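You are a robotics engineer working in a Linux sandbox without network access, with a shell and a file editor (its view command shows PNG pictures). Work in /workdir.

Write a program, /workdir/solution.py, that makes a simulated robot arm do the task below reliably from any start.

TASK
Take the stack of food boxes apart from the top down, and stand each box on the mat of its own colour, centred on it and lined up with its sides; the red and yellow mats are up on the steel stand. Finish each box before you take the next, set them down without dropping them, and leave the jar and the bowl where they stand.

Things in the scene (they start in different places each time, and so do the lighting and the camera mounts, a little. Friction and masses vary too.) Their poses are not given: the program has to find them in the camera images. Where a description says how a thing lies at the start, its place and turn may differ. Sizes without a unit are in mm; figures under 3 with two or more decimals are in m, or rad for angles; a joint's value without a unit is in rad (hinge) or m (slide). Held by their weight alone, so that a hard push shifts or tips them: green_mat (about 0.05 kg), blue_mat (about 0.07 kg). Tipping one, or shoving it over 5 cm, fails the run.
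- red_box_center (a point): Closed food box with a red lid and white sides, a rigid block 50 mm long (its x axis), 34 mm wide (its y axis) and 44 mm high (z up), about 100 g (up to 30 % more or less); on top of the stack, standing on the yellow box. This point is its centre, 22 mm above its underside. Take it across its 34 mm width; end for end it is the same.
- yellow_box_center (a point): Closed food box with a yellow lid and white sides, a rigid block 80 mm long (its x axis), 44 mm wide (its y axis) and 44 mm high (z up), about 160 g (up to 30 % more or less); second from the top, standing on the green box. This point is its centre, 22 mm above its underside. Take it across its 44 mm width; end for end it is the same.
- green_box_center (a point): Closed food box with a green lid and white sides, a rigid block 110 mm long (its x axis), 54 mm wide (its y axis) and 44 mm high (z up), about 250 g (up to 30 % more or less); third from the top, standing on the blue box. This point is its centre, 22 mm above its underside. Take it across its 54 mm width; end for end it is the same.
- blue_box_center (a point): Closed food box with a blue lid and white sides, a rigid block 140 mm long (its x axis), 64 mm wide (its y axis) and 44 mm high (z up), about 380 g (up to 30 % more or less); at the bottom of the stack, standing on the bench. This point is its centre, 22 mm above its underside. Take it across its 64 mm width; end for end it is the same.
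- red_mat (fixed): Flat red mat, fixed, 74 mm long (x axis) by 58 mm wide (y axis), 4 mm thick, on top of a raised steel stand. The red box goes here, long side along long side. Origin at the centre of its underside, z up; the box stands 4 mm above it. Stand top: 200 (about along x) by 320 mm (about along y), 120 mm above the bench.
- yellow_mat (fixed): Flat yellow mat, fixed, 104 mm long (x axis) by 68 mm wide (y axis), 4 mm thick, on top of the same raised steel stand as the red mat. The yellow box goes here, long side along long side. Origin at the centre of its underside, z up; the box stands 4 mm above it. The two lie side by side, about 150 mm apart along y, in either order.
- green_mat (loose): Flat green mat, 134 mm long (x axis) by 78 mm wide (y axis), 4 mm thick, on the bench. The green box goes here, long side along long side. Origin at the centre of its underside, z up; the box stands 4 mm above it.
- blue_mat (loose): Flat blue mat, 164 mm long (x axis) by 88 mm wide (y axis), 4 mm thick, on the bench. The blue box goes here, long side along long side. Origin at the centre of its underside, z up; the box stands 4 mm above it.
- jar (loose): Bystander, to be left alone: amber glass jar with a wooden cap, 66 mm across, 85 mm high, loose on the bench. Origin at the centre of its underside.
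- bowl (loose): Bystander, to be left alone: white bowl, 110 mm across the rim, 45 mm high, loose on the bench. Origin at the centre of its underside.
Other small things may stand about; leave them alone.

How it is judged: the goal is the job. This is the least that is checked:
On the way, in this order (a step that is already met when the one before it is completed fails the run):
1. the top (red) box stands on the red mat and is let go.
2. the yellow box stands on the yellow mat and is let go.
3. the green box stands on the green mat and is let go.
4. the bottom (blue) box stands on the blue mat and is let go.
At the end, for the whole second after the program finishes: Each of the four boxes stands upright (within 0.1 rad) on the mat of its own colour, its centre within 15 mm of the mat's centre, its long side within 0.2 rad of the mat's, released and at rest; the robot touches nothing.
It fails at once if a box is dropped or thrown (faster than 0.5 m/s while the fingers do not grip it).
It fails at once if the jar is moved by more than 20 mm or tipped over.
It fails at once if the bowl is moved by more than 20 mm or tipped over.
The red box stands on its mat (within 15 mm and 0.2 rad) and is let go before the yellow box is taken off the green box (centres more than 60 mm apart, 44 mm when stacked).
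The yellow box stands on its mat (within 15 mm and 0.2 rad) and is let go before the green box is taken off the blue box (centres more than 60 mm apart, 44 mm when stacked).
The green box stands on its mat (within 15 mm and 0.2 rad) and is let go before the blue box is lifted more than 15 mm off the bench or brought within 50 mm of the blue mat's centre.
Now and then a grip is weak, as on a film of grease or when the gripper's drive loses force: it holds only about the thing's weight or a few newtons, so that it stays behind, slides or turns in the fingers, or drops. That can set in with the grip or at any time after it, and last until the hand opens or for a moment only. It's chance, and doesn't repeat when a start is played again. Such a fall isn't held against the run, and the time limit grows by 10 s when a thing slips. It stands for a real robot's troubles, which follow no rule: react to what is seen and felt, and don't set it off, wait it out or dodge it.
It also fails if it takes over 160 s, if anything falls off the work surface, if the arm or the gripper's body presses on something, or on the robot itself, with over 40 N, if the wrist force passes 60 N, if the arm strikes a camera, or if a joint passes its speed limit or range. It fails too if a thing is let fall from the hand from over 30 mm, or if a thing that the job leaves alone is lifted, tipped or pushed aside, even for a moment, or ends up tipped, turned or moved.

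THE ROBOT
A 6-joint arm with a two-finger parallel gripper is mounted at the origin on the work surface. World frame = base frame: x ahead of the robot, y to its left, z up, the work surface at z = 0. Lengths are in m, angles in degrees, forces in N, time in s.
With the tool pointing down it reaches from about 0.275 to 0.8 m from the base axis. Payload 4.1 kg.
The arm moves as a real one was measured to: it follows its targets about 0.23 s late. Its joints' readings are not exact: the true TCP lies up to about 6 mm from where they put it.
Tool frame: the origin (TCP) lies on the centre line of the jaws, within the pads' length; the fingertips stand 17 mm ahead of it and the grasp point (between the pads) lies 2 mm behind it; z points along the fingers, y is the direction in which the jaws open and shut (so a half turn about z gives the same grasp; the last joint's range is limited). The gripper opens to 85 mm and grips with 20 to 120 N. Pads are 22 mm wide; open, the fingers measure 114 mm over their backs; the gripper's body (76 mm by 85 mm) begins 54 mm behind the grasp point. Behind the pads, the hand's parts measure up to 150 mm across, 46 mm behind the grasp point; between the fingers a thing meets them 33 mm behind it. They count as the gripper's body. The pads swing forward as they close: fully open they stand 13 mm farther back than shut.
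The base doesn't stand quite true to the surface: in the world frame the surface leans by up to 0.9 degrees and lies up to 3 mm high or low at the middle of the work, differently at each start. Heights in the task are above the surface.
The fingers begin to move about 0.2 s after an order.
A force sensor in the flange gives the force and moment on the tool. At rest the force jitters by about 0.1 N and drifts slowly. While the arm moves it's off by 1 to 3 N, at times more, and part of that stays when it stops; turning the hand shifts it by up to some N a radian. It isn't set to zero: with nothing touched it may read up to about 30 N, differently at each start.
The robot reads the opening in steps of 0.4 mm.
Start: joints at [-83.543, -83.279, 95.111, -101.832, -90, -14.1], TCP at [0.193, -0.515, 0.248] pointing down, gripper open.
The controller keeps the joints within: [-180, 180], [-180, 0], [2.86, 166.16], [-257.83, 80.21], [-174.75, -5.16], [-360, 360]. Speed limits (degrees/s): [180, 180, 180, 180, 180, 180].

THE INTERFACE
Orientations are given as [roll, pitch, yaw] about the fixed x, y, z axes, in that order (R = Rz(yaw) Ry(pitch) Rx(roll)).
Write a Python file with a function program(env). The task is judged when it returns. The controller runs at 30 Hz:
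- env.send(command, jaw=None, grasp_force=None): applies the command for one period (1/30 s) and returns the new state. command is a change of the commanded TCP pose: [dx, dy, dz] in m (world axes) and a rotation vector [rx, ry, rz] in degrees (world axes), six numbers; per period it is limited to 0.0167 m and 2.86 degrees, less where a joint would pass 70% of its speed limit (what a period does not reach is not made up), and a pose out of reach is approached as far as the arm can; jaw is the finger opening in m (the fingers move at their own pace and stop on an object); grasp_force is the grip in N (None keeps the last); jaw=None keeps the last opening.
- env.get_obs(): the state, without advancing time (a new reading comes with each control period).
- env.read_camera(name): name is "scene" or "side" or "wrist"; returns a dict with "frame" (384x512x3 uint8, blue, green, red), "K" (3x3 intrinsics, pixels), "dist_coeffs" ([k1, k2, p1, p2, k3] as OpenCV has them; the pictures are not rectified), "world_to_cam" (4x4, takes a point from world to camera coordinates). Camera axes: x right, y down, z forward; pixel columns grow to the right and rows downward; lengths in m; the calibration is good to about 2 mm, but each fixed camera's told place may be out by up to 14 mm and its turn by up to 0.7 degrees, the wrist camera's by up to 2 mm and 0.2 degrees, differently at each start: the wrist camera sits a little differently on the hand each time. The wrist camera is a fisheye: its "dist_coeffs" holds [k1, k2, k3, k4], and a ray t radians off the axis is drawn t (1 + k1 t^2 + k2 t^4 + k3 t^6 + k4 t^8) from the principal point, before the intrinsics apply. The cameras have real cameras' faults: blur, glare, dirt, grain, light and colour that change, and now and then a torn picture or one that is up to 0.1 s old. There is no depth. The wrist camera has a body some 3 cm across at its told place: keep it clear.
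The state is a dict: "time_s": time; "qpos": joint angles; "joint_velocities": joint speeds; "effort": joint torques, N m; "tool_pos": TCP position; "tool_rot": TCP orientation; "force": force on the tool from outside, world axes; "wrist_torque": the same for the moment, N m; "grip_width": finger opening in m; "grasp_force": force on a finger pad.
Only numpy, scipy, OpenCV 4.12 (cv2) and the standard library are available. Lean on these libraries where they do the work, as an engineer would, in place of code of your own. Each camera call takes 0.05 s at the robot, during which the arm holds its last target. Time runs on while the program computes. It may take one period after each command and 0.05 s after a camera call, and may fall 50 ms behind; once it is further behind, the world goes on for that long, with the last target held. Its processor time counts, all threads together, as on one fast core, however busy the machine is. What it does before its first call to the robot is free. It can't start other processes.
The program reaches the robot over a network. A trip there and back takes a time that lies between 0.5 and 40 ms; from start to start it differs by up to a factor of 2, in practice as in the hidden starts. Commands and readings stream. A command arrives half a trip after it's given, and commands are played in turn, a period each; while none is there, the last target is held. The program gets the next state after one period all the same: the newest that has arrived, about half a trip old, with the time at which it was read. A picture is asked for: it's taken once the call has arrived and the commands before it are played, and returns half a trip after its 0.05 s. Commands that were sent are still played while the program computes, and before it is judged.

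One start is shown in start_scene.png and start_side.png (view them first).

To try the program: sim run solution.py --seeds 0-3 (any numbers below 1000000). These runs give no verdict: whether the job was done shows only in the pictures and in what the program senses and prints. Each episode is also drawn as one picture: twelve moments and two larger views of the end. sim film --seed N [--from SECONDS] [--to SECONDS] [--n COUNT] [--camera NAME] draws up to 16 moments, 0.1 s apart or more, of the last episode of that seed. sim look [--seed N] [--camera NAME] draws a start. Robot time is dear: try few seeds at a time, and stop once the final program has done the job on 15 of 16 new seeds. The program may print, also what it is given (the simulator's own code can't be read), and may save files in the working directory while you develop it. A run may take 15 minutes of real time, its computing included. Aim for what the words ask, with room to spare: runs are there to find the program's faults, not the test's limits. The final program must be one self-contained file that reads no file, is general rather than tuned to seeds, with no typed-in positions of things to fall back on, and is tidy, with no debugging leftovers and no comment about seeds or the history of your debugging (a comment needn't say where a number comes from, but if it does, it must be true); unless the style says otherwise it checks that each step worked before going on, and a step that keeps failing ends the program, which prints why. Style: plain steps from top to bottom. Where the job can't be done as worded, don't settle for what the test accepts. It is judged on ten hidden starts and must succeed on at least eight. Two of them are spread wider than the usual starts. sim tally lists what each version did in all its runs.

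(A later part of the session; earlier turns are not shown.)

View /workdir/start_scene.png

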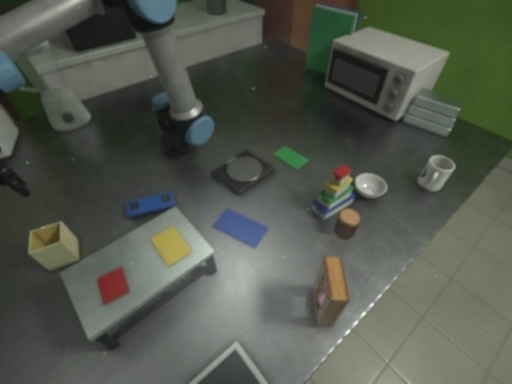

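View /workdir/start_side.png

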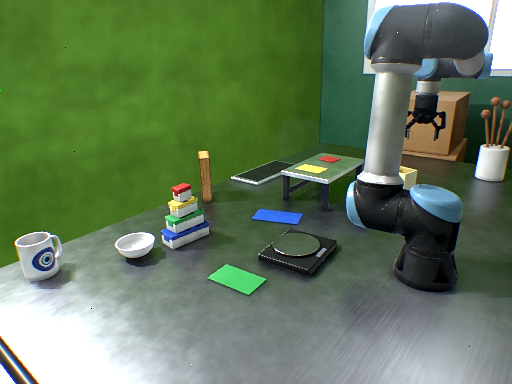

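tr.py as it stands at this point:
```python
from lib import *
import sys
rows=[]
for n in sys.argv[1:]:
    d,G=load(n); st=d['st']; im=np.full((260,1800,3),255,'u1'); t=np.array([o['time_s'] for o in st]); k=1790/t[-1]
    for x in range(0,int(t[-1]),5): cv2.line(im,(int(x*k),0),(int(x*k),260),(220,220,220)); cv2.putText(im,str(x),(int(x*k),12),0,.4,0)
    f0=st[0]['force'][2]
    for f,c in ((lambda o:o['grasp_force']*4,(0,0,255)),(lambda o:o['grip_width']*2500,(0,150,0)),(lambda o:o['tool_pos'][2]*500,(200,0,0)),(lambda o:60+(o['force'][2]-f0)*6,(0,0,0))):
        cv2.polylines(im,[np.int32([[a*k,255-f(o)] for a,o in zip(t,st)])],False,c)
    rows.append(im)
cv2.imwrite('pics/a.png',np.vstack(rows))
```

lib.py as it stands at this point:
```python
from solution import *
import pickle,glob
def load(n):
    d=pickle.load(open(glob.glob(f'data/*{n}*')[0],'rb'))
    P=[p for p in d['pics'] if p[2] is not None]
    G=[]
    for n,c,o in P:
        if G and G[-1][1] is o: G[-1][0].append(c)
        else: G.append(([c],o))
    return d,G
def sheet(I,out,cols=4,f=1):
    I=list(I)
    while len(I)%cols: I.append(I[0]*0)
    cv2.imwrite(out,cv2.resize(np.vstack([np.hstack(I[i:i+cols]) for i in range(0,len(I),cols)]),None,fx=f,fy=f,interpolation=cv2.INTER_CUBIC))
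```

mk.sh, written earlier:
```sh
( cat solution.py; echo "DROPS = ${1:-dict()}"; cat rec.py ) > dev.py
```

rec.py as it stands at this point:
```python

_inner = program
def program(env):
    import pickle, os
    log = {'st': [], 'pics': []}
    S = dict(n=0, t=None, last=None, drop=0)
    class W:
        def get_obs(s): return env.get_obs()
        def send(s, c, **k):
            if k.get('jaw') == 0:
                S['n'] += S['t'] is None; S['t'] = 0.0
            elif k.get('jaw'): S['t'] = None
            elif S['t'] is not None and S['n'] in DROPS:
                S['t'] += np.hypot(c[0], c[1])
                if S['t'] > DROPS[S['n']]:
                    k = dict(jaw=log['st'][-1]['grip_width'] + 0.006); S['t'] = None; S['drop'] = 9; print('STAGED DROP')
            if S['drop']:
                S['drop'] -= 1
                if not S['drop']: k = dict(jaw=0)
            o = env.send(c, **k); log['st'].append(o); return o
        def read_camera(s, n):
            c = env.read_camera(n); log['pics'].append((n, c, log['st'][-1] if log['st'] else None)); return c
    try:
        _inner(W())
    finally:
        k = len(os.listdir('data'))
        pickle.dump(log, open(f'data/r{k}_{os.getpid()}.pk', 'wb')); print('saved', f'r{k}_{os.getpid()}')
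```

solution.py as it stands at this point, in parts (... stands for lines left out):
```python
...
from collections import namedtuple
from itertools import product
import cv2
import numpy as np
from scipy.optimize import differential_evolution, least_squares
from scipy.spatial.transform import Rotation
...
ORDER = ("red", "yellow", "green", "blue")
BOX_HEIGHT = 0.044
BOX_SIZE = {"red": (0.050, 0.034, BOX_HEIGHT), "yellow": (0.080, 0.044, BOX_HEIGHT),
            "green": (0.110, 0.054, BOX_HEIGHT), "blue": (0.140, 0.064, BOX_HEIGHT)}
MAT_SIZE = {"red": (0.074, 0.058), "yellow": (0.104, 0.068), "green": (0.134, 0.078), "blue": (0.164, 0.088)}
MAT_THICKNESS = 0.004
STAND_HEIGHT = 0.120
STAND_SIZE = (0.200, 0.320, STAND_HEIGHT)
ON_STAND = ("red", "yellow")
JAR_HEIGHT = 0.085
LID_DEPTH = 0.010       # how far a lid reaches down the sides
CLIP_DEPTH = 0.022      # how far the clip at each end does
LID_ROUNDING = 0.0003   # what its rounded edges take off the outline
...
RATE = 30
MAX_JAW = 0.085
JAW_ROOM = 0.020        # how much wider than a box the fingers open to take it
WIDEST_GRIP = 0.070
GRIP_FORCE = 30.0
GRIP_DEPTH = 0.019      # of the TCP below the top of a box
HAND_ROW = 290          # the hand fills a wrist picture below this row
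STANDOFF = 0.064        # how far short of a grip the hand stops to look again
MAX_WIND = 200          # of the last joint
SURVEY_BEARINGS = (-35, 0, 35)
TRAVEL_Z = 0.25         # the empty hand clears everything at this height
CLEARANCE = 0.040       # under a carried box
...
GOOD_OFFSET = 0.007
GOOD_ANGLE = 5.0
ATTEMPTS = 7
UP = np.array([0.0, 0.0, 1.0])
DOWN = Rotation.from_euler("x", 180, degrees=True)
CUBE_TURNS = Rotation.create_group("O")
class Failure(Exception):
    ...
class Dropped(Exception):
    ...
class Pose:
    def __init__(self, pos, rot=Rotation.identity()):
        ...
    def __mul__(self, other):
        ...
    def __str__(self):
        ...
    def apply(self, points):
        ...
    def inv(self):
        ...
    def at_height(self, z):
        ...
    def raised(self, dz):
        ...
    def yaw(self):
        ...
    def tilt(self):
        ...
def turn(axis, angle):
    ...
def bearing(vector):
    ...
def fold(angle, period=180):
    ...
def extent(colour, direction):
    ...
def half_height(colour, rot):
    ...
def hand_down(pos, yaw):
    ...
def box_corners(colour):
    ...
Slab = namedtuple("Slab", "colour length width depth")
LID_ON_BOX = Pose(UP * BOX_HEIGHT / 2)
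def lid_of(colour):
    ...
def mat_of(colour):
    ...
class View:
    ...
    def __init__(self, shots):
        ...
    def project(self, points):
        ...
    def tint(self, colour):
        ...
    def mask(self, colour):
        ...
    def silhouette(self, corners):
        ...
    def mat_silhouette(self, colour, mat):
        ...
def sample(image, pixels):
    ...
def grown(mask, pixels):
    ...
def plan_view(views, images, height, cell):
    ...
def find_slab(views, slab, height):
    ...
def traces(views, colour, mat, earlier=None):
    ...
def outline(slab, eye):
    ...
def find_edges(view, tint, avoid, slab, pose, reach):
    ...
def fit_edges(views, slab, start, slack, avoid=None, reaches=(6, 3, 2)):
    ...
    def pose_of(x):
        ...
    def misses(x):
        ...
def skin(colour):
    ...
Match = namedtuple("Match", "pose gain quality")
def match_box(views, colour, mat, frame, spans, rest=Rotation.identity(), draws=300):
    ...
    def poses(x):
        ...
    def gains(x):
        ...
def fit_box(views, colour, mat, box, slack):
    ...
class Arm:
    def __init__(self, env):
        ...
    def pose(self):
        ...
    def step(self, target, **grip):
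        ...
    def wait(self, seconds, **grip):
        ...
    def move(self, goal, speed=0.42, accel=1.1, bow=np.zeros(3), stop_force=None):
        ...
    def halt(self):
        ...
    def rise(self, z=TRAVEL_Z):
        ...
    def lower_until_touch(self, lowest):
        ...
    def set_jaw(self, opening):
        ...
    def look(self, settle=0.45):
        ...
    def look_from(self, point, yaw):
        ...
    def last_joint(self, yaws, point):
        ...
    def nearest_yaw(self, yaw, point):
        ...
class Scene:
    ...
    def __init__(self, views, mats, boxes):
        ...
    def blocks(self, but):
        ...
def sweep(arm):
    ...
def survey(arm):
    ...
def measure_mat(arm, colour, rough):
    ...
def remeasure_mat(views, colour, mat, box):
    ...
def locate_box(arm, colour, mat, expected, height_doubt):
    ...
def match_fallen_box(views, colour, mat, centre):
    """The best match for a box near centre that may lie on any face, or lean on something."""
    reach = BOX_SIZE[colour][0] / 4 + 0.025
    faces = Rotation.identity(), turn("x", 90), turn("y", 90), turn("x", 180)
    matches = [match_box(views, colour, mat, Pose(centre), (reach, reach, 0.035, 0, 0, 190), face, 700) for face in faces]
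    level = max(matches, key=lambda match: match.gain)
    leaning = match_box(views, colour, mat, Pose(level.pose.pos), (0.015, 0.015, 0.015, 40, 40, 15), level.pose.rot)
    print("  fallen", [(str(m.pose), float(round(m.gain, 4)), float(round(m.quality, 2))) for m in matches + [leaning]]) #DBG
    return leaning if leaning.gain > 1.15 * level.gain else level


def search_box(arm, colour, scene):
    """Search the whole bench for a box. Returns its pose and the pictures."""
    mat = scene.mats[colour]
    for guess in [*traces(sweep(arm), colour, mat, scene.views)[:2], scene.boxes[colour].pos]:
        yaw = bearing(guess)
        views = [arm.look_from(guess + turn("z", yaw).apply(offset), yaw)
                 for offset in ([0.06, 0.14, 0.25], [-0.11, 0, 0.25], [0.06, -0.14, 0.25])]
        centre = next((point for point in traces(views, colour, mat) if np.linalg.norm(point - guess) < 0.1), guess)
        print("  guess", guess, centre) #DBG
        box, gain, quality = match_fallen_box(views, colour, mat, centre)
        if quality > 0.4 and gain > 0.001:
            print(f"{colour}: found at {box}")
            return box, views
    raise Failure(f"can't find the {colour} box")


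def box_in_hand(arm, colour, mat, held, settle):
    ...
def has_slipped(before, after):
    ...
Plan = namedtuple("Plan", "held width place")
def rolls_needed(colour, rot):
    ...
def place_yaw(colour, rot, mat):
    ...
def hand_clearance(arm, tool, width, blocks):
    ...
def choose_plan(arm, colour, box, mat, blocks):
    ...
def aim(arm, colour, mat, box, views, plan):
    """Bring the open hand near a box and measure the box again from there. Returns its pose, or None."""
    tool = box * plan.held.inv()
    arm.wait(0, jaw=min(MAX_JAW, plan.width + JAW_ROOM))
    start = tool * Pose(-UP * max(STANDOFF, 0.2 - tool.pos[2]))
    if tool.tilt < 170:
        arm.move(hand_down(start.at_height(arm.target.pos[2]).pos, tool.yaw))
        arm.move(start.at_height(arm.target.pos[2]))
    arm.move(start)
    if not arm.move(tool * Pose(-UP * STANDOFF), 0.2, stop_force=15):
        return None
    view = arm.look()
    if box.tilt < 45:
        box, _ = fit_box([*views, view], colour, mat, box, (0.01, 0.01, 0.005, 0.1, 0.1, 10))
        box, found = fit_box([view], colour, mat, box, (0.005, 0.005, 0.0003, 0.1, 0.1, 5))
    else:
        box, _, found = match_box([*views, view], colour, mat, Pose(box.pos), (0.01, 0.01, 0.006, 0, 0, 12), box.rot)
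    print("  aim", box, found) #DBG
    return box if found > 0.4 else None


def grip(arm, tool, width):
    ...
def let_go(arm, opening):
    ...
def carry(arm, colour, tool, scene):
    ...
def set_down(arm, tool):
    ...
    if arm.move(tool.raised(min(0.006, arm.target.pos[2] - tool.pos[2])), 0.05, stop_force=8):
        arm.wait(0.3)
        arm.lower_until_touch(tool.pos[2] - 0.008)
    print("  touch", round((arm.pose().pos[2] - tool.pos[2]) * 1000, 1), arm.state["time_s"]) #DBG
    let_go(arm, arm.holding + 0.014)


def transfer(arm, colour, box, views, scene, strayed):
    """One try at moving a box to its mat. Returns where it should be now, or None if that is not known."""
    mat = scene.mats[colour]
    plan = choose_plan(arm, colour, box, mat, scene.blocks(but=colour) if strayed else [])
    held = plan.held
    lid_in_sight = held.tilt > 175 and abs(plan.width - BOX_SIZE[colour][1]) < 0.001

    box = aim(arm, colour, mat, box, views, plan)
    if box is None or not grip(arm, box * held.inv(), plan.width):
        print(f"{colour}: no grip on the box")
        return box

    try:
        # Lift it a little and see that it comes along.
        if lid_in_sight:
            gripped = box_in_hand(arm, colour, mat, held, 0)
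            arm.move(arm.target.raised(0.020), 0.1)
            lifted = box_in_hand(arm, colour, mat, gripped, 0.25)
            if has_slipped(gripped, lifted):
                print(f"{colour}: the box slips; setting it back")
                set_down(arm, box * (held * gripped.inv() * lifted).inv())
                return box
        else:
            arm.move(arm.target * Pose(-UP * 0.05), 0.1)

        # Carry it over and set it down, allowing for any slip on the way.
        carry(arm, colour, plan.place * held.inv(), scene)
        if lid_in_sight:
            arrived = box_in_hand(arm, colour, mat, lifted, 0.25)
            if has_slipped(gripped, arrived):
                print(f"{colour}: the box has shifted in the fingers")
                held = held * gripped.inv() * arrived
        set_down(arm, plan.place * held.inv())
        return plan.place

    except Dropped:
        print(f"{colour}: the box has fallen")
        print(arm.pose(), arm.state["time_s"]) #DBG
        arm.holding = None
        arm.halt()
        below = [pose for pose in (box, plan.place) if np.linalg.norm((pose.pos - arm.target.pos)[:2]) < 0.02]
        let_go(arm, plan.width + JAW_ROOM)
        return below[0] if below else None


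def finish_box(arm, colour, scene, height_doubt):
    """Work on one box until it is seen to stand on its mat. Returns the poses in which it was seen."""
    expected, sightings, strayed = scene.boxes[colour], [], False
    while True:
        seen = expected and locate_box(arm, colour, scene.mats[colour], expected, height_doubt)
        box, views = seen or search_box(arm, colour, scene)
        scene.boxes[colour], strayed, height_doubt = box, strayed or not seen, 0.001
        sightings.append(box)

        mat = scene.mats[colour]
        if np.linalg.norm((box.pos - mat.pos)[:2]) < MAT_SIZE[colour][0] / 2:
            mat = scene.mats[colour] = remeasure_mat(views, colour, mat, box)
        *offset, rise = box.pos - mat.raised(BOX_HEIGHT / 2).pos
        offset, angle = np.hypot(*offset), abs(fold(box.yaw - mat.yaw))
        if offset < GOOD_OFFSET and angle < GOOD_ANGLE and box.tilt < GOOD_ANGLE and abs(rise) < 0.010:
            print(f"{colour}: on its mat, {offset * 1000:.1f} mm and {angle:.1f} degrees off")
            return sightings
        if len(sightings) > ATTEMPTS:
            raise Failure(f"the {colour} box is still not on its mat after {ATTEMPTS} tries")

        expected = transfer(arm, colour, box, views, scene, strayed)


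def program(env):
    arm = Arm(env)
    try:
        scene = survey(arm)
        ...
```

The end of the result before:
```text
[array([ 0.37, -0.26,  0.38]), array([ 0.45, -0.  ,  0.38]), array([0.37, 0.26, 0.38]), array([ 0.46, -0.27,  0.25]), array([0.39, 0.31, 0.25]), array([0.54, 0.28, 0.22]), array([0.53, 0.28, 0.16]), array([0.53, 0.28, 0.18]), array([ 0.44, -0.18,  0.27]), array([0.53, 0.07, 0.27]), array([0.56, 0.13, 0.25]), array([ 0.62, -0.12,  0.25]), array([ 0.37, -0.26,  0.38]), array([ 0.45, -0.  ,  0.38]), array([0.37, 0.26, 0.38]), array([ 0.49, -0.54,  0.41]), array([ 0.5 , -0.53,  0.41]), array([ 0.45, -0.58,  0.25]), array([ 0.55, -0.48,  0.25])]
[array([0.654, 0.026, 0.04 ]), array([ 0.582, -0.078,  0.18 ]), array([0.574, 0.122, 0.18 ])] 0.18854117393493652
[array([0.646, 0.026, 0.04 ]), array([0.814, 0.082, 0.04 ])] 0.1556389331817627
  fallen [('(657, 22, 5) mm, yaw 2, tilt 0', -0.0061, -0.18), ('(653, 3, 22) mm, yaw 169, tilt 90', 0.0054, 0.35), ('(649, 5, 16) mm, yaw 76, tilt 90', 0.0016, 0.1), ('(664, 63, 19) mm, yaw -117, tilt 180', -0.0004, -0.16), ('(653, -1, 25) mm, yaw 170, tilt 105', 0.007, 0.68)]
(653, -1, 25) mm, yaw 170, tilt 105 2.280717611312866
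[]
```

```bash
cd /workdir; python3 - <<'E'
s=open('/workdir/solution.py').read()
a=s.index('    leaning = match_box'); b=s.index('def search_box')
s=s[:a]+'''    print("  fallen", [(str(m.pose), float(round(m.gain, 4)), float(round(m.quality, 2))) for m in matches]) #DBG
    if level.pose.tilt < 45:
        leaning = match_box(views, colour, mat, level.pose, (0.015, 0.015, 0.015, 40, 40, 15))
        box, found = fit_box(views, colour, mat, leaning.pose, (0.005, 0.005, 0.005, 5, 5, 5))
        print("  leaning", leaning.pose, leaning.gain, box, found) #DBG
        if found > 0.6 and box.tilt > 8 and leaning.gain > 1.05 * level.gain:
            return leaning._replace(pose=box)
    return level


'''+s[b:]
s=s.replace("quality > 0.4 and gain","quality > 0.3 and gain").replace("may lie on any face, or lean on something","may lie on any face, or stand leaning on something")
open('/workdir/solution.py','w').write(s)
E
sh mk.sh "{1:0.22}"; sim run dev.py --seeds 6 | grep -v "hand \| mat (" ;  sh mk.sh "{2:0.25}"; sim run dev.py --seeds 8 | grep -v "hand \| mat (";  sh mk.sh "{3:0.08,5:0.1}"; sim run dev.py --seeds 9 | grep -v "hand \| mat ("
```

```text
seed 6: stopped at 103.56 s: the program stopped with an error, or used up its computing time (103.56 s, 1.19 s of it while the program computed)
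  peaks (forces smoothed over 0.04 s; joint_speed as a share of its limit): {'wrist_N': 10.6, 'joint_speed': 0.5}
  printed:
    Traceback (most recent call last):
      File "/workdir/dev.py", line 875, in program
        pickle.dump(log, open(f'data/r{k}_{os.getpid()}.pk', 'wb')); print('saved', f'r{k}_{os.getpid()}')
        ~~~~~~~~~~~^^^^^^^^^^^^^^^^^^^^^^^^^^^^^^^^^^^^^^^^^^^^^^^^
    OSError: [Errno 27] File too large
    {'red mat': ('(542, -254, 124) mm, yaw 174, tilt 0', 0.8), 'yellow mat': ('(522, -414, 124) mm, yaw 12, tilt 0', 0.8), 'green mat': ('(678, 170, 4) mm, yaw 24, tilt 0', 0.7), 'blue mat': ('(502, -58, 4) mm, yaw 30, tilt 0', 0.77), 'stack': ('(534, 282, 176) mm, yaw 84, tilt 0', 0.79)}
      locate (538, 278, 156) mm, yaw 83, tilt 0 0.86 0.65
      aim (534, 281, 162) mm, yaw 83, tilt 0 1.0
      hand2 [-0.0014  0.0027  0.009 ] 2.6 0.95 0.8779423679016484
    STAGED DROP
    red: the box has fallen
    (568, -31, 197) mm, yaw 30, tilt 180 18.3833
      guess [0.638 0.058 0.04 ] [0.638 0.058 0.04 ]
      fallen [('(635, 55, 27) mm, yaw -123, tilt 0', 0.0316, 0.75), ('(614, 71, 34) mm, yaw 52, tilt 90', 0.0119, 0.66), ('(622, 69, 37) mm, yaw -56, tilt 90', 0.0143, 0.72), ('(601, 95, 24) mm, yaw 131, tilt 180', -0.0007, -0.21)]
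      leaning (638, 55, 28) mm, yaw -125, tilt 12 0.03205900041978478 (637, 55, 29) mm, yaw -124, tilt 4 1.0
    red: found at (635, 55, 27) mm, yaw -123, tilt 0
      plan 117.02850807739794 0.015549834171450005 ('(635, 55, 30) mm, yaw 57, tilt 180', '(539, -252, 154) mm, yaw -8, tilt 180', '(539, -252, 151) mm, yaw 172, tilt 0', np.float64(0.034))
      aim (636, 55, 28) mm, yaw -123, tilt 0 1.0
      touch 0.6 42.7167
      locate (538, -252, 150) mm, yaw 173, tilt 0 0.61 0.95
      remat (539, -250, 129) mm, yaw 172, tilt 0 1.0
    red: on its mat, 1.8 mm and 0.9 degrees off
      locate (539, 280, 116) mm, yaw 85, tilt 0 0.84 0.69
      aim (533, 282, 119) mm, yaw 86, tilt 0 1.0
      touch 2.2 63.5833
      locate (518, -416, 152) mm, yaw 13, tilt 0 0.72 1.0
      remat (519, -415, 131) mm, yaw 13, tilt 0 1.0
    yellow: on its mat, 1.4 mm and 0.2 degrees off
      locate (538, 280, 69) mm, yaw 83, tilt 0 0.86 0.98
      aim (534, 282, 74) mm, yaw 82, tilt 0 1.0
      touch 0.5 80.875
      locate (672, 168, 34) mm, yaw 24, tilt 0 0.77 1.0
      remat (677, 170, 11) mm, yaw 25, tilt 0 0.9545454545454546
    green: on its mat, 4.4 mm and 1.2 degrees off
      locate (535, 278, 28) mm, yaw 82, tilt 0 0.92 1.0
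      aim (532, 278, 30) mm, yaw 82, tilt 0 1.0
      touch 0.2 100.0667
      locate (500, -61, 33) mm, yaw 30, tilt 0 0.35 1.0
      remat (499, -59, 10) mm, yaw 30, tilt 0 1.0
    blue: on its mat, 1.6 mm and 0.1 degrees off
    All four boxes stand on their mats.
seed 6 drawn, picture: /workdir/pics/film_12_6.png
1 run
seed 8: stopped at 105.74 s: the program stopped with an error, or used up its computing time (105.74 s, 1.61 s of it while the program computed)
  peaks (forces smoothed over 0.04 s; joint_speed as a share of its limit): {'wrist_N': 10.04, 'joint_speed': 0.44}
  printed:
    Traceback (most recent call last):
      File "/workdir/dev.py", line 875, in program
        pickle.dump(log, open(f'data/r{k}_{os.getpid()}.pk', 'wb')); print('saved', f'r{k}_{os.getpid()}')
        ~~~~~~~~~~~^^^^^^^^^^^^^^^^^^^^^^^^^^^^^^^^^^^^^^^^^^^^^^^^
    OSError: [Errno 27] File too large
    {'red mat': ('(562, -302, 124) mm, yaw 0, tilt 0', 0.84), 'yellow mat': ('(534, -454, 124) mm, yaw 174, tilt 0', 0.82), 'green mat': ('(558, -42, 4) mm, yaw 36, tilt 0', 0.86), 'blue mat': ('(422, 422, 4) mm, yaw 6, tilt 0', 0.63), 'stack': ('(430, 306, 176) mm, yaw 12, tilt 0', 0.84)}
      locate (430, 306, 158) mm, yaw 12, tilt 0 0.84 1.0
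      aim (429, 305, 157) mm, yaw 12, tilt 0 1.0
      touch 0.9 23.8167
      locate (559, -300, 148) mm, yaw -1, tilt 0 0.63 0.95
      remat (559, -299, 127) mm, yaw -1, tilt 0 1.0
    red: on its mat, 1.1 mm and 0.2 degrees off
      locate (435, 308, 114) mm, yaw 9, tilt 0 0.87 1.0
      aim (434, 307, 114) mm, yaw 9, tilt 0 1.0
    STAGED DROP
    yellow: the box has fallen
    (537, -25, 235) mm, yaw 3, tilt 180 40.3167
      guess [0.526 0.018 0.04 ] [0.526 0.018 0.04 ]
      fallen [('(526, 19, 24) mm, yaw -143, tilt 0', 0.0693, 0.85), ('(506, 46, 24) mm, yaw 37, tilt 90', 0.0225, 0.78), ('(528, -7, 13) mm, yaw 130, tilt 90', 0.0206, 0.76), ('(493, 63, 33) mm, yaw -142, tilt 180', -0.0003, -0.07)]
      leaning (528, 17, 24) mm, yaw -143, tilt 8 0.06961428673048467 (527, 18, 25) mm, yaw -143, tilt 4 1.0
    yellow: found at (526, 19, 24) mm, yaw -143, tilt 0
      plan 78.02520432357971 0.013687431290694746 ('(526, 19, 27) mm, yaw 37, tilt 180', '(531, -451, 153) mm, yaw -6, tilt 180', '(531, -451, 150) mm, yaw 174, tilt 0', np.float64(0.044))
      aim (525, 20, 25) mm, yaw -143, tilt 0 1.0
      touch 1.0 65.7667
      locate (530, -450, 149) mm, yaw 174, tilt 0 0.62 1.0
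      remat (531, -449, 128) mm, yaw 174, tilt 0 1.0
    yellow: on its mat, 1.2 mm and 0.0 degrees off
      locate (435, 305, 66) mm, yaw 12, tilt 0 0.85 1.0
      aim (433, 308, 70) mm, yaw 11, tilt 0 1.0
      touch 1.3 84.925
      locate (558, -48, 28) mm, yaw 34, tilt 0 0.45 1.0
      remat (559, -47, 7) mm, yaw 34, tilt 0 1.0
    green: on its mat, 1.8 mm and 0.0 degrees off
      locate (435, 308, 25) mm, yaw 12, tilt 0 0.92 1.0
      aim (433, 308, 25) mm, yaw 12, tilt 0 1.0
      touch -0.1 102.25
      locate (423, 424, 30) mm, yaw 4, tilt 0 0.44 1.0
      remat (422, 423, 8) mm, yaw 4, tilt 0 1.0
    blue: on its mat, 0.5 mm and 0.1 degrees off
    All four boxes stand on their mats.
seed 8 drawn, picture: /workdir/pics/film_13_8.png
1 run
seed 9: stopped at 128.63 s: the program stopped with an error, or used up its computing time (128.63 s, 1.61 s of it while the program computed)
  peaks (forces smoothed over 0.04 s; joint_speed as a share of its limit): {'wrist_N': 12.01, 'joint_speed': 0.46}
  printed:
    Traceback (most recent call last):
      File "/workdir/dev.py", line 875, in program
        pickle.dump(log, open(f'data/r{k}_{os.getpid()}.pk', 'wb')); print('saved', f'r{k}_{os.getpid()}')
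        ~~~~~~~~~~~^^^^^^^^^^^^^^^^^^^^^^^^^^^^^^^^^^^^^^^^^^^^^^^^
    OSError: [Errno 27] File too large
    {'red mat': ('(438, -318, 124) mm, yaw 18, tilt 0', 0.83), 'yellow mat': ('(418, -486, 124) mm, yaw 168, tilt 0', 0.81), 'green mat': ('(342, 274, 4) mm, yaw 12, tilt 0', 0.86), 'blue mat': ('(646, -98, 4) mm, yaw 36, tilt 0', 0.8), 'stack': ('(630, 166, 176) mm, yaw 84, tilt 0', 0.67)}
      locate (637, 157, 142) mm, yaw 90, tilt 0 0.54 0.97
      aim (630, 164, 155) mm, yaw 91, tilt 0 1.0
      touch 0.3 22.5167
      locate (440, -319, 150) mm, yaw 21, tilt 0 0.7 0.97
      remat (439, -319, 128) mm, yaw 20, tilt 0 1.0
    red: on its mat, 1.3 mm and 1.4 degrees off
      locate (636, 175, 99) mm, yaw 85, tilt 0 0.9 1.0
      aim (634, 173, 104) mm, yaw 83, tilt 0 0.46774193548387094
      hand2 [ 0.0073  0.0004 -0.0031] 5.6 0.91 0.9253824292689155
      touch -5.6 43.8667
      locate (418, -484, 152) mm, yaw 166, tilt 0 0.71 1.0
      remat (414, -482, 130) mm, yaw 166, tilt 0 1.0
    yellow: on its mat, 4.8 mm and 0.1 degrees off
      locate (637, 160, 51) mm, yaw 82, tilt 0 0.72 0.87
      aim (629, 169, 67) mm, yaw 82, tilt 0 1.0
    STAGED DROP
    green: the box has fallen
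    (466, 235, 151) mm, yaw 41, tilt 180 58.7917
      guess [0.542 0.194 0.04 ] [0.55 0.21 0.04]
      fallen [('(540, 194, 24) mm, yaw -119, tilt 0', 0.1155, 0.86), ('(574, 176, 19) mm, yaw -119, tilt 90', 0.0347, 0.81), ('(548, 158, 5) mm, yaw 76, tilt 90', 0.0289, 0.75), ('(597, 158, 5) mm, yaw 61, tilt 180', -0.0007, -0.13)]
      leaning (543, 193, 25) mm, yaw -119, tilt 8 0.11624368580101871 (541, 194, 24) mm, yaw -119, tilt 3 1.0
    green: found at (540, 194, 24) mm, yaw -119, tilt 0
      plan 1015.6967341966023 0.007372670115626728 ('(540, 194, 27) mm, yaw 61, tilt 180', '(343, 276, 33) mm, yaw 13, tilt 180', '(343, 276, 30) mm, yaw -167, tilt 0', np.float64(0.054))
      aim (540, 195, 24) mm, yaw -118, tilt 0 1.0
      touch -1.3 83.55
      locate (347, 276, 30) mm, yaw -167, tilt 0 0.5 0.98
      remat (343, 276, 8) mm, yaw 12, tilt 0 1.0
    green: on its mat, 3.8 mm and 0.2 degrees off
      locate (635, 160, 11) mm, yaw 87, tilt 0 0.94 0.87
      aim (629, 167, 24) mm, yaw 86, tilt 0 1.0
    STAGED DROP
    blue: the box has fallen
    (646, -25, 150) mm, yaw 48, tilt 180 99.825
      guess [0.67 0.05 0.04] [0.67  0.058 0.04 ]
      fallen [('(658, 34, 26) mm, yaw 61, tilt 0', 0.1792, 0.93), ('(620, 54, 17) mm, yaw 61, tilt 90', 0.0457, 0.85), ('(612, 3, 5) mm, yaw 4, tilt 90', 0.0391, 0.71), ('(610, 90, 41) mm, yaw 57, tilt 180', -0.0001, -0.01)]
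      leaning (659, 33, 27) mm, yaw 61, tilt 5 0.1789144733951979 (659, 33, 27) mm, yaw 62, tilt 4 1.0
    blue: found at (658, 34, 26) mm, yaw 61, tilt 0
      plan 85.0438230584289 0.10171941579986424 ('(658, 34, 29) mm, yaw 61, tilt 180', '(644, -97, 32) mm, yaw 34, tilt 180', '(644, -97, 29) mm, yaw 34, tilt 0', np.float64(0.064))
      aim (658, 35, 26) mm, yaw 62, tilt 0 1.0
      touch 1.7 125.25
      locate (646, -100, 29) mm, yaw 33, tilt 0 0.48 1.0
      remat (647, -98, 7) mm, yaw 32, tilt 0 1.0
    blue: on its mat, 1.7 mm and 1.0 degrees off
    All four boxes stand on their mats.
seed 9 drawn, picture: /workdir/pics/film_14_9.png
1 run
```

```bash
cd /workdir; rm data/r1[123]_*; python3 - <<'E'
s=open('/workdir/solution.py').read()
def rep(a,b):
    global s
    assert s.count(a)==1,(a,s.count(a))
    s=s.replace(a,b)
a=s.index('    view = arm.look()\n    if box.tilt < 45:'); b=s.index('def grip(')
s=s[:a]+'''    view = arm.look()
    box, _, found = match_box([*views, view], colour, mat, Pose(box.pos), (0.015, 0.015, 0.015, 0, 0, 12), box.rot)
    print("  aim0", box, found) #DBG
    if box.tilt < 45:
        box, _ = fit_box([*views, view], colour, mat, box, (0.01, 0.01, 0.005, 0.1, 0.1, 10))
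        box, found = fit_box([view], colour, mat, box, (0.005, 0.005, 0.0003, 0.1, 0.1, 5))
    print("  aim", box, found) #DBG
    return box if found > (0.6 if box.tilt < 45 else 0.3) else None


'''+s[b:]
a=s.index('def transfer('); b=s.index('    try:\n        # Lift')
s=s[:a]+'''def transfer(arm, colour, box, plan, scene):
    """One try at moving a box to its mat. Returns where it should be now, or None if that is not known."""
    mat, held = scene.mats[colour], plan.held
    lid_in_sight = held.tilt > 175 and abs(plan.width - BOX_SIZE[colour][1]) < 0.001
    if not grip(arm, box * held.inv(), plan.width):
        print(f"{colour}: no grip on the box")
        return box

'''+s[b:]
rep('''        expected = transfer(arm, colour, box, views, scene, strayed)
''','''        plan = choose_plan(arm, colour, box, mat, scene.blocks(but=colour) if strayed else [])
        box = aim(arm, colour, mat, box, views, plan)
        if box:
            sightings[-1] = box
        expected = box and transfer(arm, colour, box, plan, scene)
''')
open('/workdir/solution.py','w').write(s)
s=open('/workdir/rec.py').read()
rep("c = env.read_camera(n); log['pics'].append((n, c, log['st'][-1] if log['st'] else None)); return c",
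"""c = env.read_camera(n); o = log['st'][-1] if log['st'] else None
            if not log['pics'] or log['pics'][-1][2] is not o: log['pics'].append((n, c, o))
            return c""")
rep("        _inner(W())","        _inner(W())")
rep("_inner = program\n","""_inner = program
_mm = measure_mat
def measure_mat(arm, colour, rough):
    if colour == DROPS.get('stop'): raise Failure('test over')
    return _mm(arm, colour, rough)
""")
open('/workdir/rec.py','w').write(s)
E
sh mk.sh "{1:0.3,'stop':'yellow'}"; sim run dev.py --seeds 9-11 | grep -v "hand \| mat ("
```

```text
seed 9: ran (82.82 s, 1.15 s of it while the program computed)
  peaks (forces smoothed over 0.04 s; joint_speed as a share of its limit): {'wrist_N': 12.1, 'joint_speed': 0.54}
  printed:
    {'red mat': ('(438, -318, 124) mm, yaw 18, tilt 0', 0.83), 'yellow mat': ('(418, -486, 124) mm, yaw 168, tilt 0', 0.81), 'green mat': ('(342, 274, 4) mm, yaw 12, tilt 0', 0.86), 'blue mat': ('(646, -98, 4) mm, yaw 36, tilt 0', 0.8), 'stack': ('(630, 166, 176) mm, yaw 84, tilt 0', 0.67)}
      locate (637, 157, 142) mm, yaw 90, tilt 0 0.54 0.98
      aim0 (631, 162, 150) mm, yaw 91, tilt 0 0.6572646953315836
      aim (630, 164, 154) mm, yaw 91, tilt 0 1.0
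    STAGED DROP
    red: the box has fallen
    (505, -206, 197) mm, yaw 38, tilt 180 19.1167
      guess [ 0.454 -0.118  0.02 ] [ 0.454 -0.118  0.04 ]
      fallen [('(457, -115, 5) mm, yaw 43, tilt 0', -0.0084, -0.22), ('(474, -124, 23) mm, yaw -118, tilt 90', 0.0084, 0.54), ('(440, -111, 18) mm, yaw -27, tilt 90', 0.0037, 0.21), ('(432, -82, 5) mm, yaw -47, tilt 180', -0.001, -0.37)]
    red: found at (474, -124, 23) mm, yaw -118, tilt 90
      plan 1495.4697373629974 0.013225696740662624 ('(474, -124, 29) mm, yaw -28, tilt 180', '(439, -317, 151) mm, yaw 54, tilt 180', '(439, -317, 145) mm, yaw -36, tilt 90', np.float64(0.05))
      aim0 (474, -124, 22) mm, yaw -119, tilt 90 0.695881249635465
      aim (474, -124, 22) mm, yaw -119, tilt 90 0.695881249635465
      touch 3.1 43.1833
      locate (436, -324, 145) mm, yaw -34, tilt 90 0.74 1.04
      remat (440, -319, 128) mm, yaw 20, tilt 0 1.0
      plan 1435.1541520546716 0.012326118637175906 ('(436, -324, 151) mm, yaw -34, tilt 180', '(440, -319, 151) mm, yaw -36, tilt 180', '(440, -319, 145) mm, yaw -36, tilt 90', np.float64(0.044000000000000004))
      aim0 (435, -322, 147) mm, yaw -37, tilt 90 0.696644277364898
      aim (435, -322, 147) mm, yaw -37, tilt 90 0.696644277364898
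      touch 1.6 53.825
      locate (440, -315, 146) mm, yaw -37, tilt 90 0.84 1.14
      remat (439, -315, 128) mm, yaw 21, tilt 0 1.0
      plan 1435.3406633851191 0.013239093964445003 ('(440, -315, 152) mm, yaw -37, tilt 180', '(439, -315, 151) mm, yaw -36, tilt 180', '(439, -315, 145) mm, yaw -36, tilt 90', np.float64(0.044000000000000004))
      aim0 (441, -316, 147) mm, yaw -33, tilt 90 0.761184253040264
      aim (441, -316, 147) mm, yaw -33, tilt 90 0.761184253040264
    red: the box has fallen
    (441, -316, 183) mm, yaw -33, tilt 180 61.6333
      locate (440, -311, 147) mm, yaw -34, tilt 90 0.84 1.14
      remat (439, -315, 128) mm, yaw 22, tilt 0 1.0
      plan 1415.5617929610032 0.008978382200748813 ('(437, -314, 151) mm, yaw -124, tilt 135', '(437, -311, 155) mm, yaw -68, tilt 135', '(439, -315, 150) mm, yaw 22, tilt 0', np.float64(0.05))
      aim0 (443, -311, 145) mm, yaw -33, tilt 90 0.8284415578688905
      aim (443, -311, 145) mm, yaw -33, tilt 90 0.8284415578688905
      touch -1.2 77.8167
      locate (437, -314, 150) mm, yaw 21, tilt 0 0.67 1.0
      remat (437, -315, 128) mm, yaw 20, tilt 0 1.0
    red: on its mat, 0.7 mm and 1.0 degrees off
    Stopped: test over
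    saved r12_17709
seed 10: ran (103.62 s, 1.21 s of it while the program computed)
  peaks (forces smoothed over 0.04 s; joint_speed as a share of its limit): {'wrist_N': 15.58, 'joint_speed': 0.42}
  printed:
    {'red mat': ('(594, -358, 124) mm, yaw 12, tilt 0', 0.86), 'yellow mat': ('(610, -230, 124) mm, yaw 168, tilt 0', 0.86), 'green mat': ('(538, 106, 4) mm, yaw 12, tilt 0', 0.86), 'blue mat': ('(630, 322, 4) mm, yaw 24, tilt 0', 0.76), 'stack': ('(522, 438, 176) mm, yaw 174, tilt 0', 0.78)}
      locate (517, 440, 156) mm, yaw 173, tilt 0 0.82 1.0
      aim0 (518, 438, 159) mm, yaw 174, tilt 0 0.8279782356345015
      aim (519, 438, 159) mm, yaw 173, tilt 0 1.0
    STAGED DROP
    red: the box has fallen
    (619, 56, 197) mm, yaw 1, tilt 180 19.875
      guess [0.846 0.074 0.04 ] [0.846 0.074 0.04 ]
      fallen [('(852, 76, 5) mm, yaw 22, tilt 0', -0.0091, -0.24), ('(838, 92, 22) mm, yaw 42, tilt 90', 0.0084, 0.58), ('(839, 92, 19) mm, yaw -45, tilt 90', 0.0047, 0.3), ('(874, 53, 24) mm, yaw -48, tilt 180', -0.0003, -0.09)]
    red: found at (838, 92, 22) mm, yaw 42, tilt 90
      plan 1637.772019096387 0.01136159485959802 ('(838, 92, 28) mm, yaw 42, tilt 180', '(591, -360, 148) mm, yaw -31, tilt 180', '(591, -360, 142) mm, yaw -31, tilt 90', np.float64(0.044000000000000004))
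      aim0 (836, 90, 23) mm, yaw 43, tilt 90 0.711592293950795
      aim (836, 90, 23) mm, yaw 43, tilt 90 0.711592293950795
      touch 4.4 44.1167
      locate (591, -360, 141) mm, yaw -30, tilt 90 0.79 1.09
      remat (593, -362, 125) mm, yaw 9, tilt 0 1.0
      plan 1661.9410057298333 0.010865635434698193 ('(591, -360, 147) mm, yaw -30, tilt 180', '(593, -362, 148) mm, yaw -31, tilt 180', '(593, -362, 142) mm, yaw -31, tilt 90', np.float64(0.044000000000000004))
      aim0 (591, -357, 143) mm, yaw -33, tilt 90 0.7533595536232424
      aim (591, -357, 143) mm, yaw -33, tilt 90 0.7533595536232424
      touch 1.0 54.5417
      locate (595, -365, 141) mm, yaw -30, tilt 90 0.79 1.09
      remat (593, -362, 125) mm, yaw 9, tilt 0 1.0
      plan 1758.376215133246 0.010383046737000426 ('(595, -365, 147) mm, yaw -30, tilt 180', '(593, -362, 148) mm, yaw -31, tilt 180', '(593, -362, 142) mm, yaw -31, tilt 90', np.float64(0.044000000000000004))
      aim0 (595, -361, 142) mm, yaw -34, tilt 90 0.7333134756140516
      aim (595, -361, 142) mm, yaw -34, tilt 90 0.7333134756140516
      touch 0.6 65.0167
      locate (594, -359, 141) mm, yaw -47, tilt 90 0.82 1.12
      remat (596, -358, 125) mm, yaw 9, tilt 0 1.0
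      plan 1697.1677068592937 0.010690965768456934 ('(594, -359, 147) mm, yaw -47, tilt 180', '(596, -358, 148) mm, yaw -31, tilt 180', '(596, -358, 142) mm, yaw -31, tilt 90', np.float64(0.044000000000000004))
      aim0 (595, -359, 139) mm, yaw -35, tilt 90 0.7560358113979248
      aim (595, -359, 139) mm, yaw -35, tilt 90 0.7560358113979248
      touch -4.5 76.3917
      locate (597, -355, 142) mm, yaw -46, tilt 90 0.82 1.12
      remat (596, -358, 125) mm, yaw 9, tilt 0 1.0
      plan 1561.1905247194106 0.011369051910740849 ('(597, -355, 148) mm, yaw -46, tilt 180', '(596, -358, 148) mm, yaw -31, tilt 180', '(596, -358, 142) mm, yaw -31, tilt 90', np.float64(0.044000000000000004))
      aim0 (598, -355, 137) mm, yaw -34, tilt 90 0.7834282392901132
      aim (598, -355, 137) mm, yaw -34, tilt 90 0.7834282392901132
      touch -4.4 87.7667
      locate (597, -356, 142) mm, yaw -47, tilt 90 0.8 1.1
      remat (596, -358, 125) mm, yaw 9, tilt 0 1.0
      plan 1565.3904501166207 0.011348062568041606 ('(597, -356, 148) mm, yaw -47, tilt 180', '(596, -358, 148) mm, yaw -31, tilt 180', '(596, -358, 142) mm, yaw -31, tilt 90', np.float64(0.044000000000000004))
      aim0 (599, -355, 136) mm, yaw -35, tilt 90 0.787561912428436
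      aim (599, -355, 136) mm, yaw -35, tilt 90 0.787561912428436
      touch -4.4 99.1167
      locate (596, -353, 143) mm, yaw -38, tilt 90 0.87 1.17
      remat (596, -358, 125) mm, yaw 9, tilt 0 1.0
    Stopped: the red box is still not on its mat after 7 tries
    saved r13_17710
seed 11: ran (23.85 s, 0.44 s of it while the program computed)
  peaks (forces smoothed over 0.04 s; joint_speed as a share of its limit): {'wrist_N': 11.56, 'joint_speed': 0.31}
  printed:
    {'red mat': ('(494, -214, 124) mm, yaw 156, tilt 0', 0.84), 'yellow mat': ('(514, -378, 124) mm, yaw 174, tilt 0', 0.8), 'green mat': ('(534, 198, 4) mm, yaw 36, tilt 0', 0.85), 'blue mat': ('(422, 374, 4) mm, yaw 18, tilt 0', 0.79), 'stack': ('(574, 38, 176) mm, yaw 24, tilt 0', 0.77)}
      locate (578, 48, 142) mm, yaw 24, tilt 0 0.82 1.0
      aim0 (576, 39, 154) mm, yaw 23, tilt 0 0.7596694511252006
      aim (577, 39, 154) mm, yaw 23, tilt 0 1.0
      touch 1.6 19.375
      locate (491, -213, 145) mm, yaw -21, tilt 0 0.64 0.97
      remat (493, -212, 123) mm, yaw 159, tilt 0 1.0
    red: on its mat, 1.9 mm and 0.4 degrees off
    Stopped: test over
    saved r11_17713
seed 9 drawn, picture: /workdir/pics/film_17_9.png
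seed 10 drawn, picture: /workdir/pics/film_17_10.png
seed 11 drawn, picture: /workdir/pics/film_17_11.png
3 run
```

```bash
cd /workdir; python3 tr.py 17709 17710; cp pics/a.png pics/b.png; python3 -c "
from lib import *
d,G=load('17709'); print([(i,round(g[1]['time_s'])) for i,g in enumerate(G)])
sheet([G[i][0][0]['frame'] for i in (4,5,11,12,13,14,15,16,20,21,22,1)],'pics/a.png',4,.9)
for o in d['st']:
  if 60.2<o['time_s']<61.8: print(round(o['time_s'],2),o['tool_pos'][2].round(4),round(o['grip_width'],4),round(o['grasp_force'],1))
"
```

View /workdir/pics/a.png

View /workdir/pics/film_17_9.png

```text
[(0, 2), (1, 4), (2, 5), (3, 9), (4, 11), (5, 13), (6, 16), (7, 17), (8, 24), (9, 25), (10, 27), (11, 29), (12, 30), (13, 32), (14, 35), (15, 46), (16, 48), (17, 57), (18, 58), (19, 65), (20, 68), (21, 81)]
Traceback (most recent call last):
  File "<string>", line 4, in <module>
    sheet([G[i][0][0]['frame'] for i in (4,5,11,12,13,14,15,16,20,21,22,1)],'pics/a.png',4,.9)
           ~^^^
IndexError: list index out of range
```

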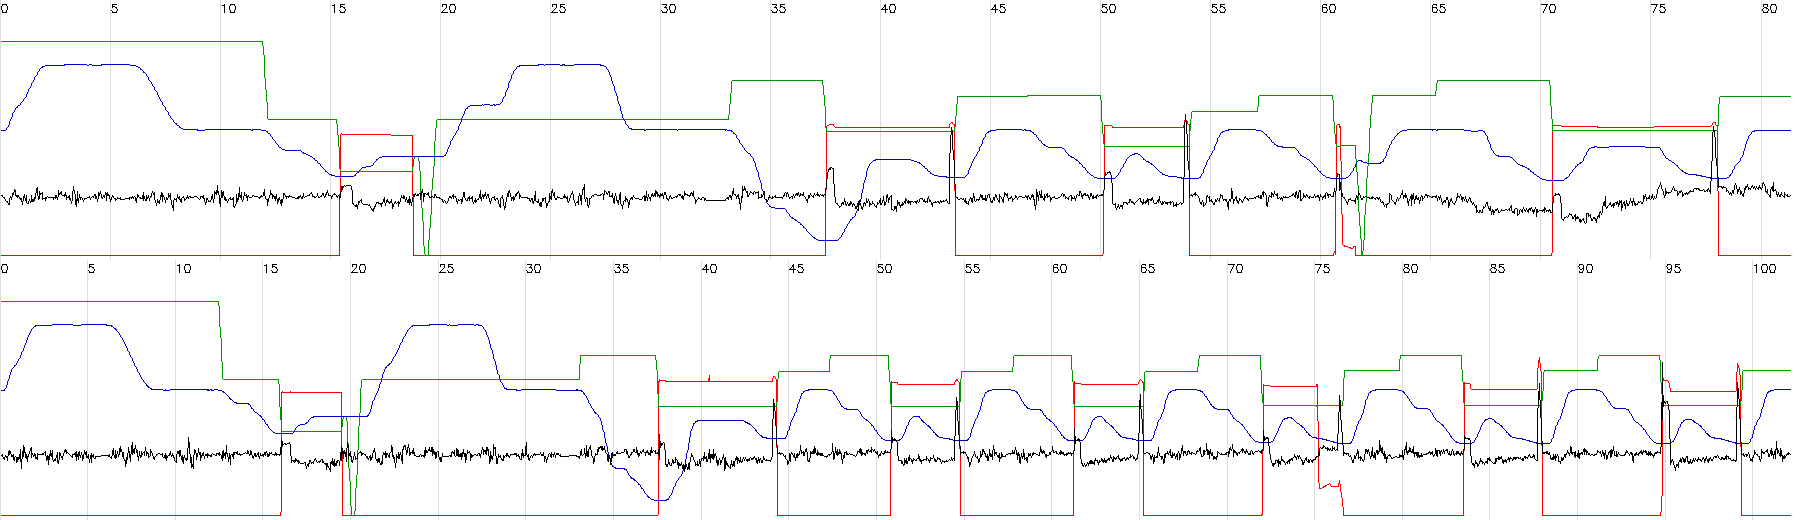

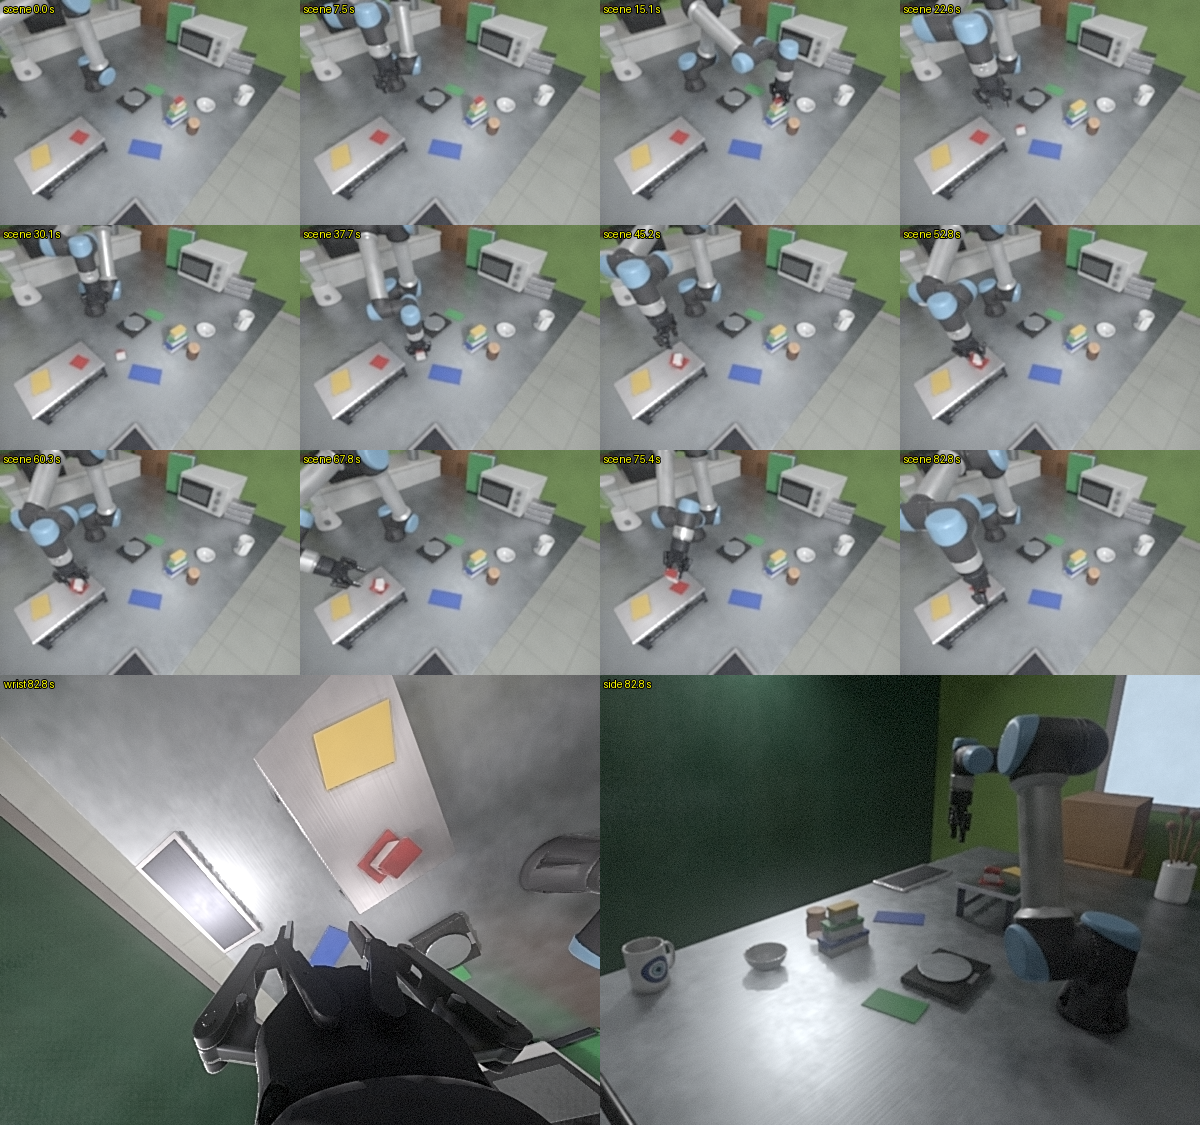

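```bash
cd /workdir; python3 -c "
from lib import *
d,G=load('17709'); I=[]
for i in (4,5,1,15):
  v=View(G[i][0]); I+=[v.image.astype('u1'),cv2.cvtColor((v.mask('red')*255).astype('u1'),8),cv2.cvtColor((v.mask('yellow')*255).astype('u1'),8)]
sheet(I,'pics/a.png',3,.9)
"
```

View /workdir/pics/a.png

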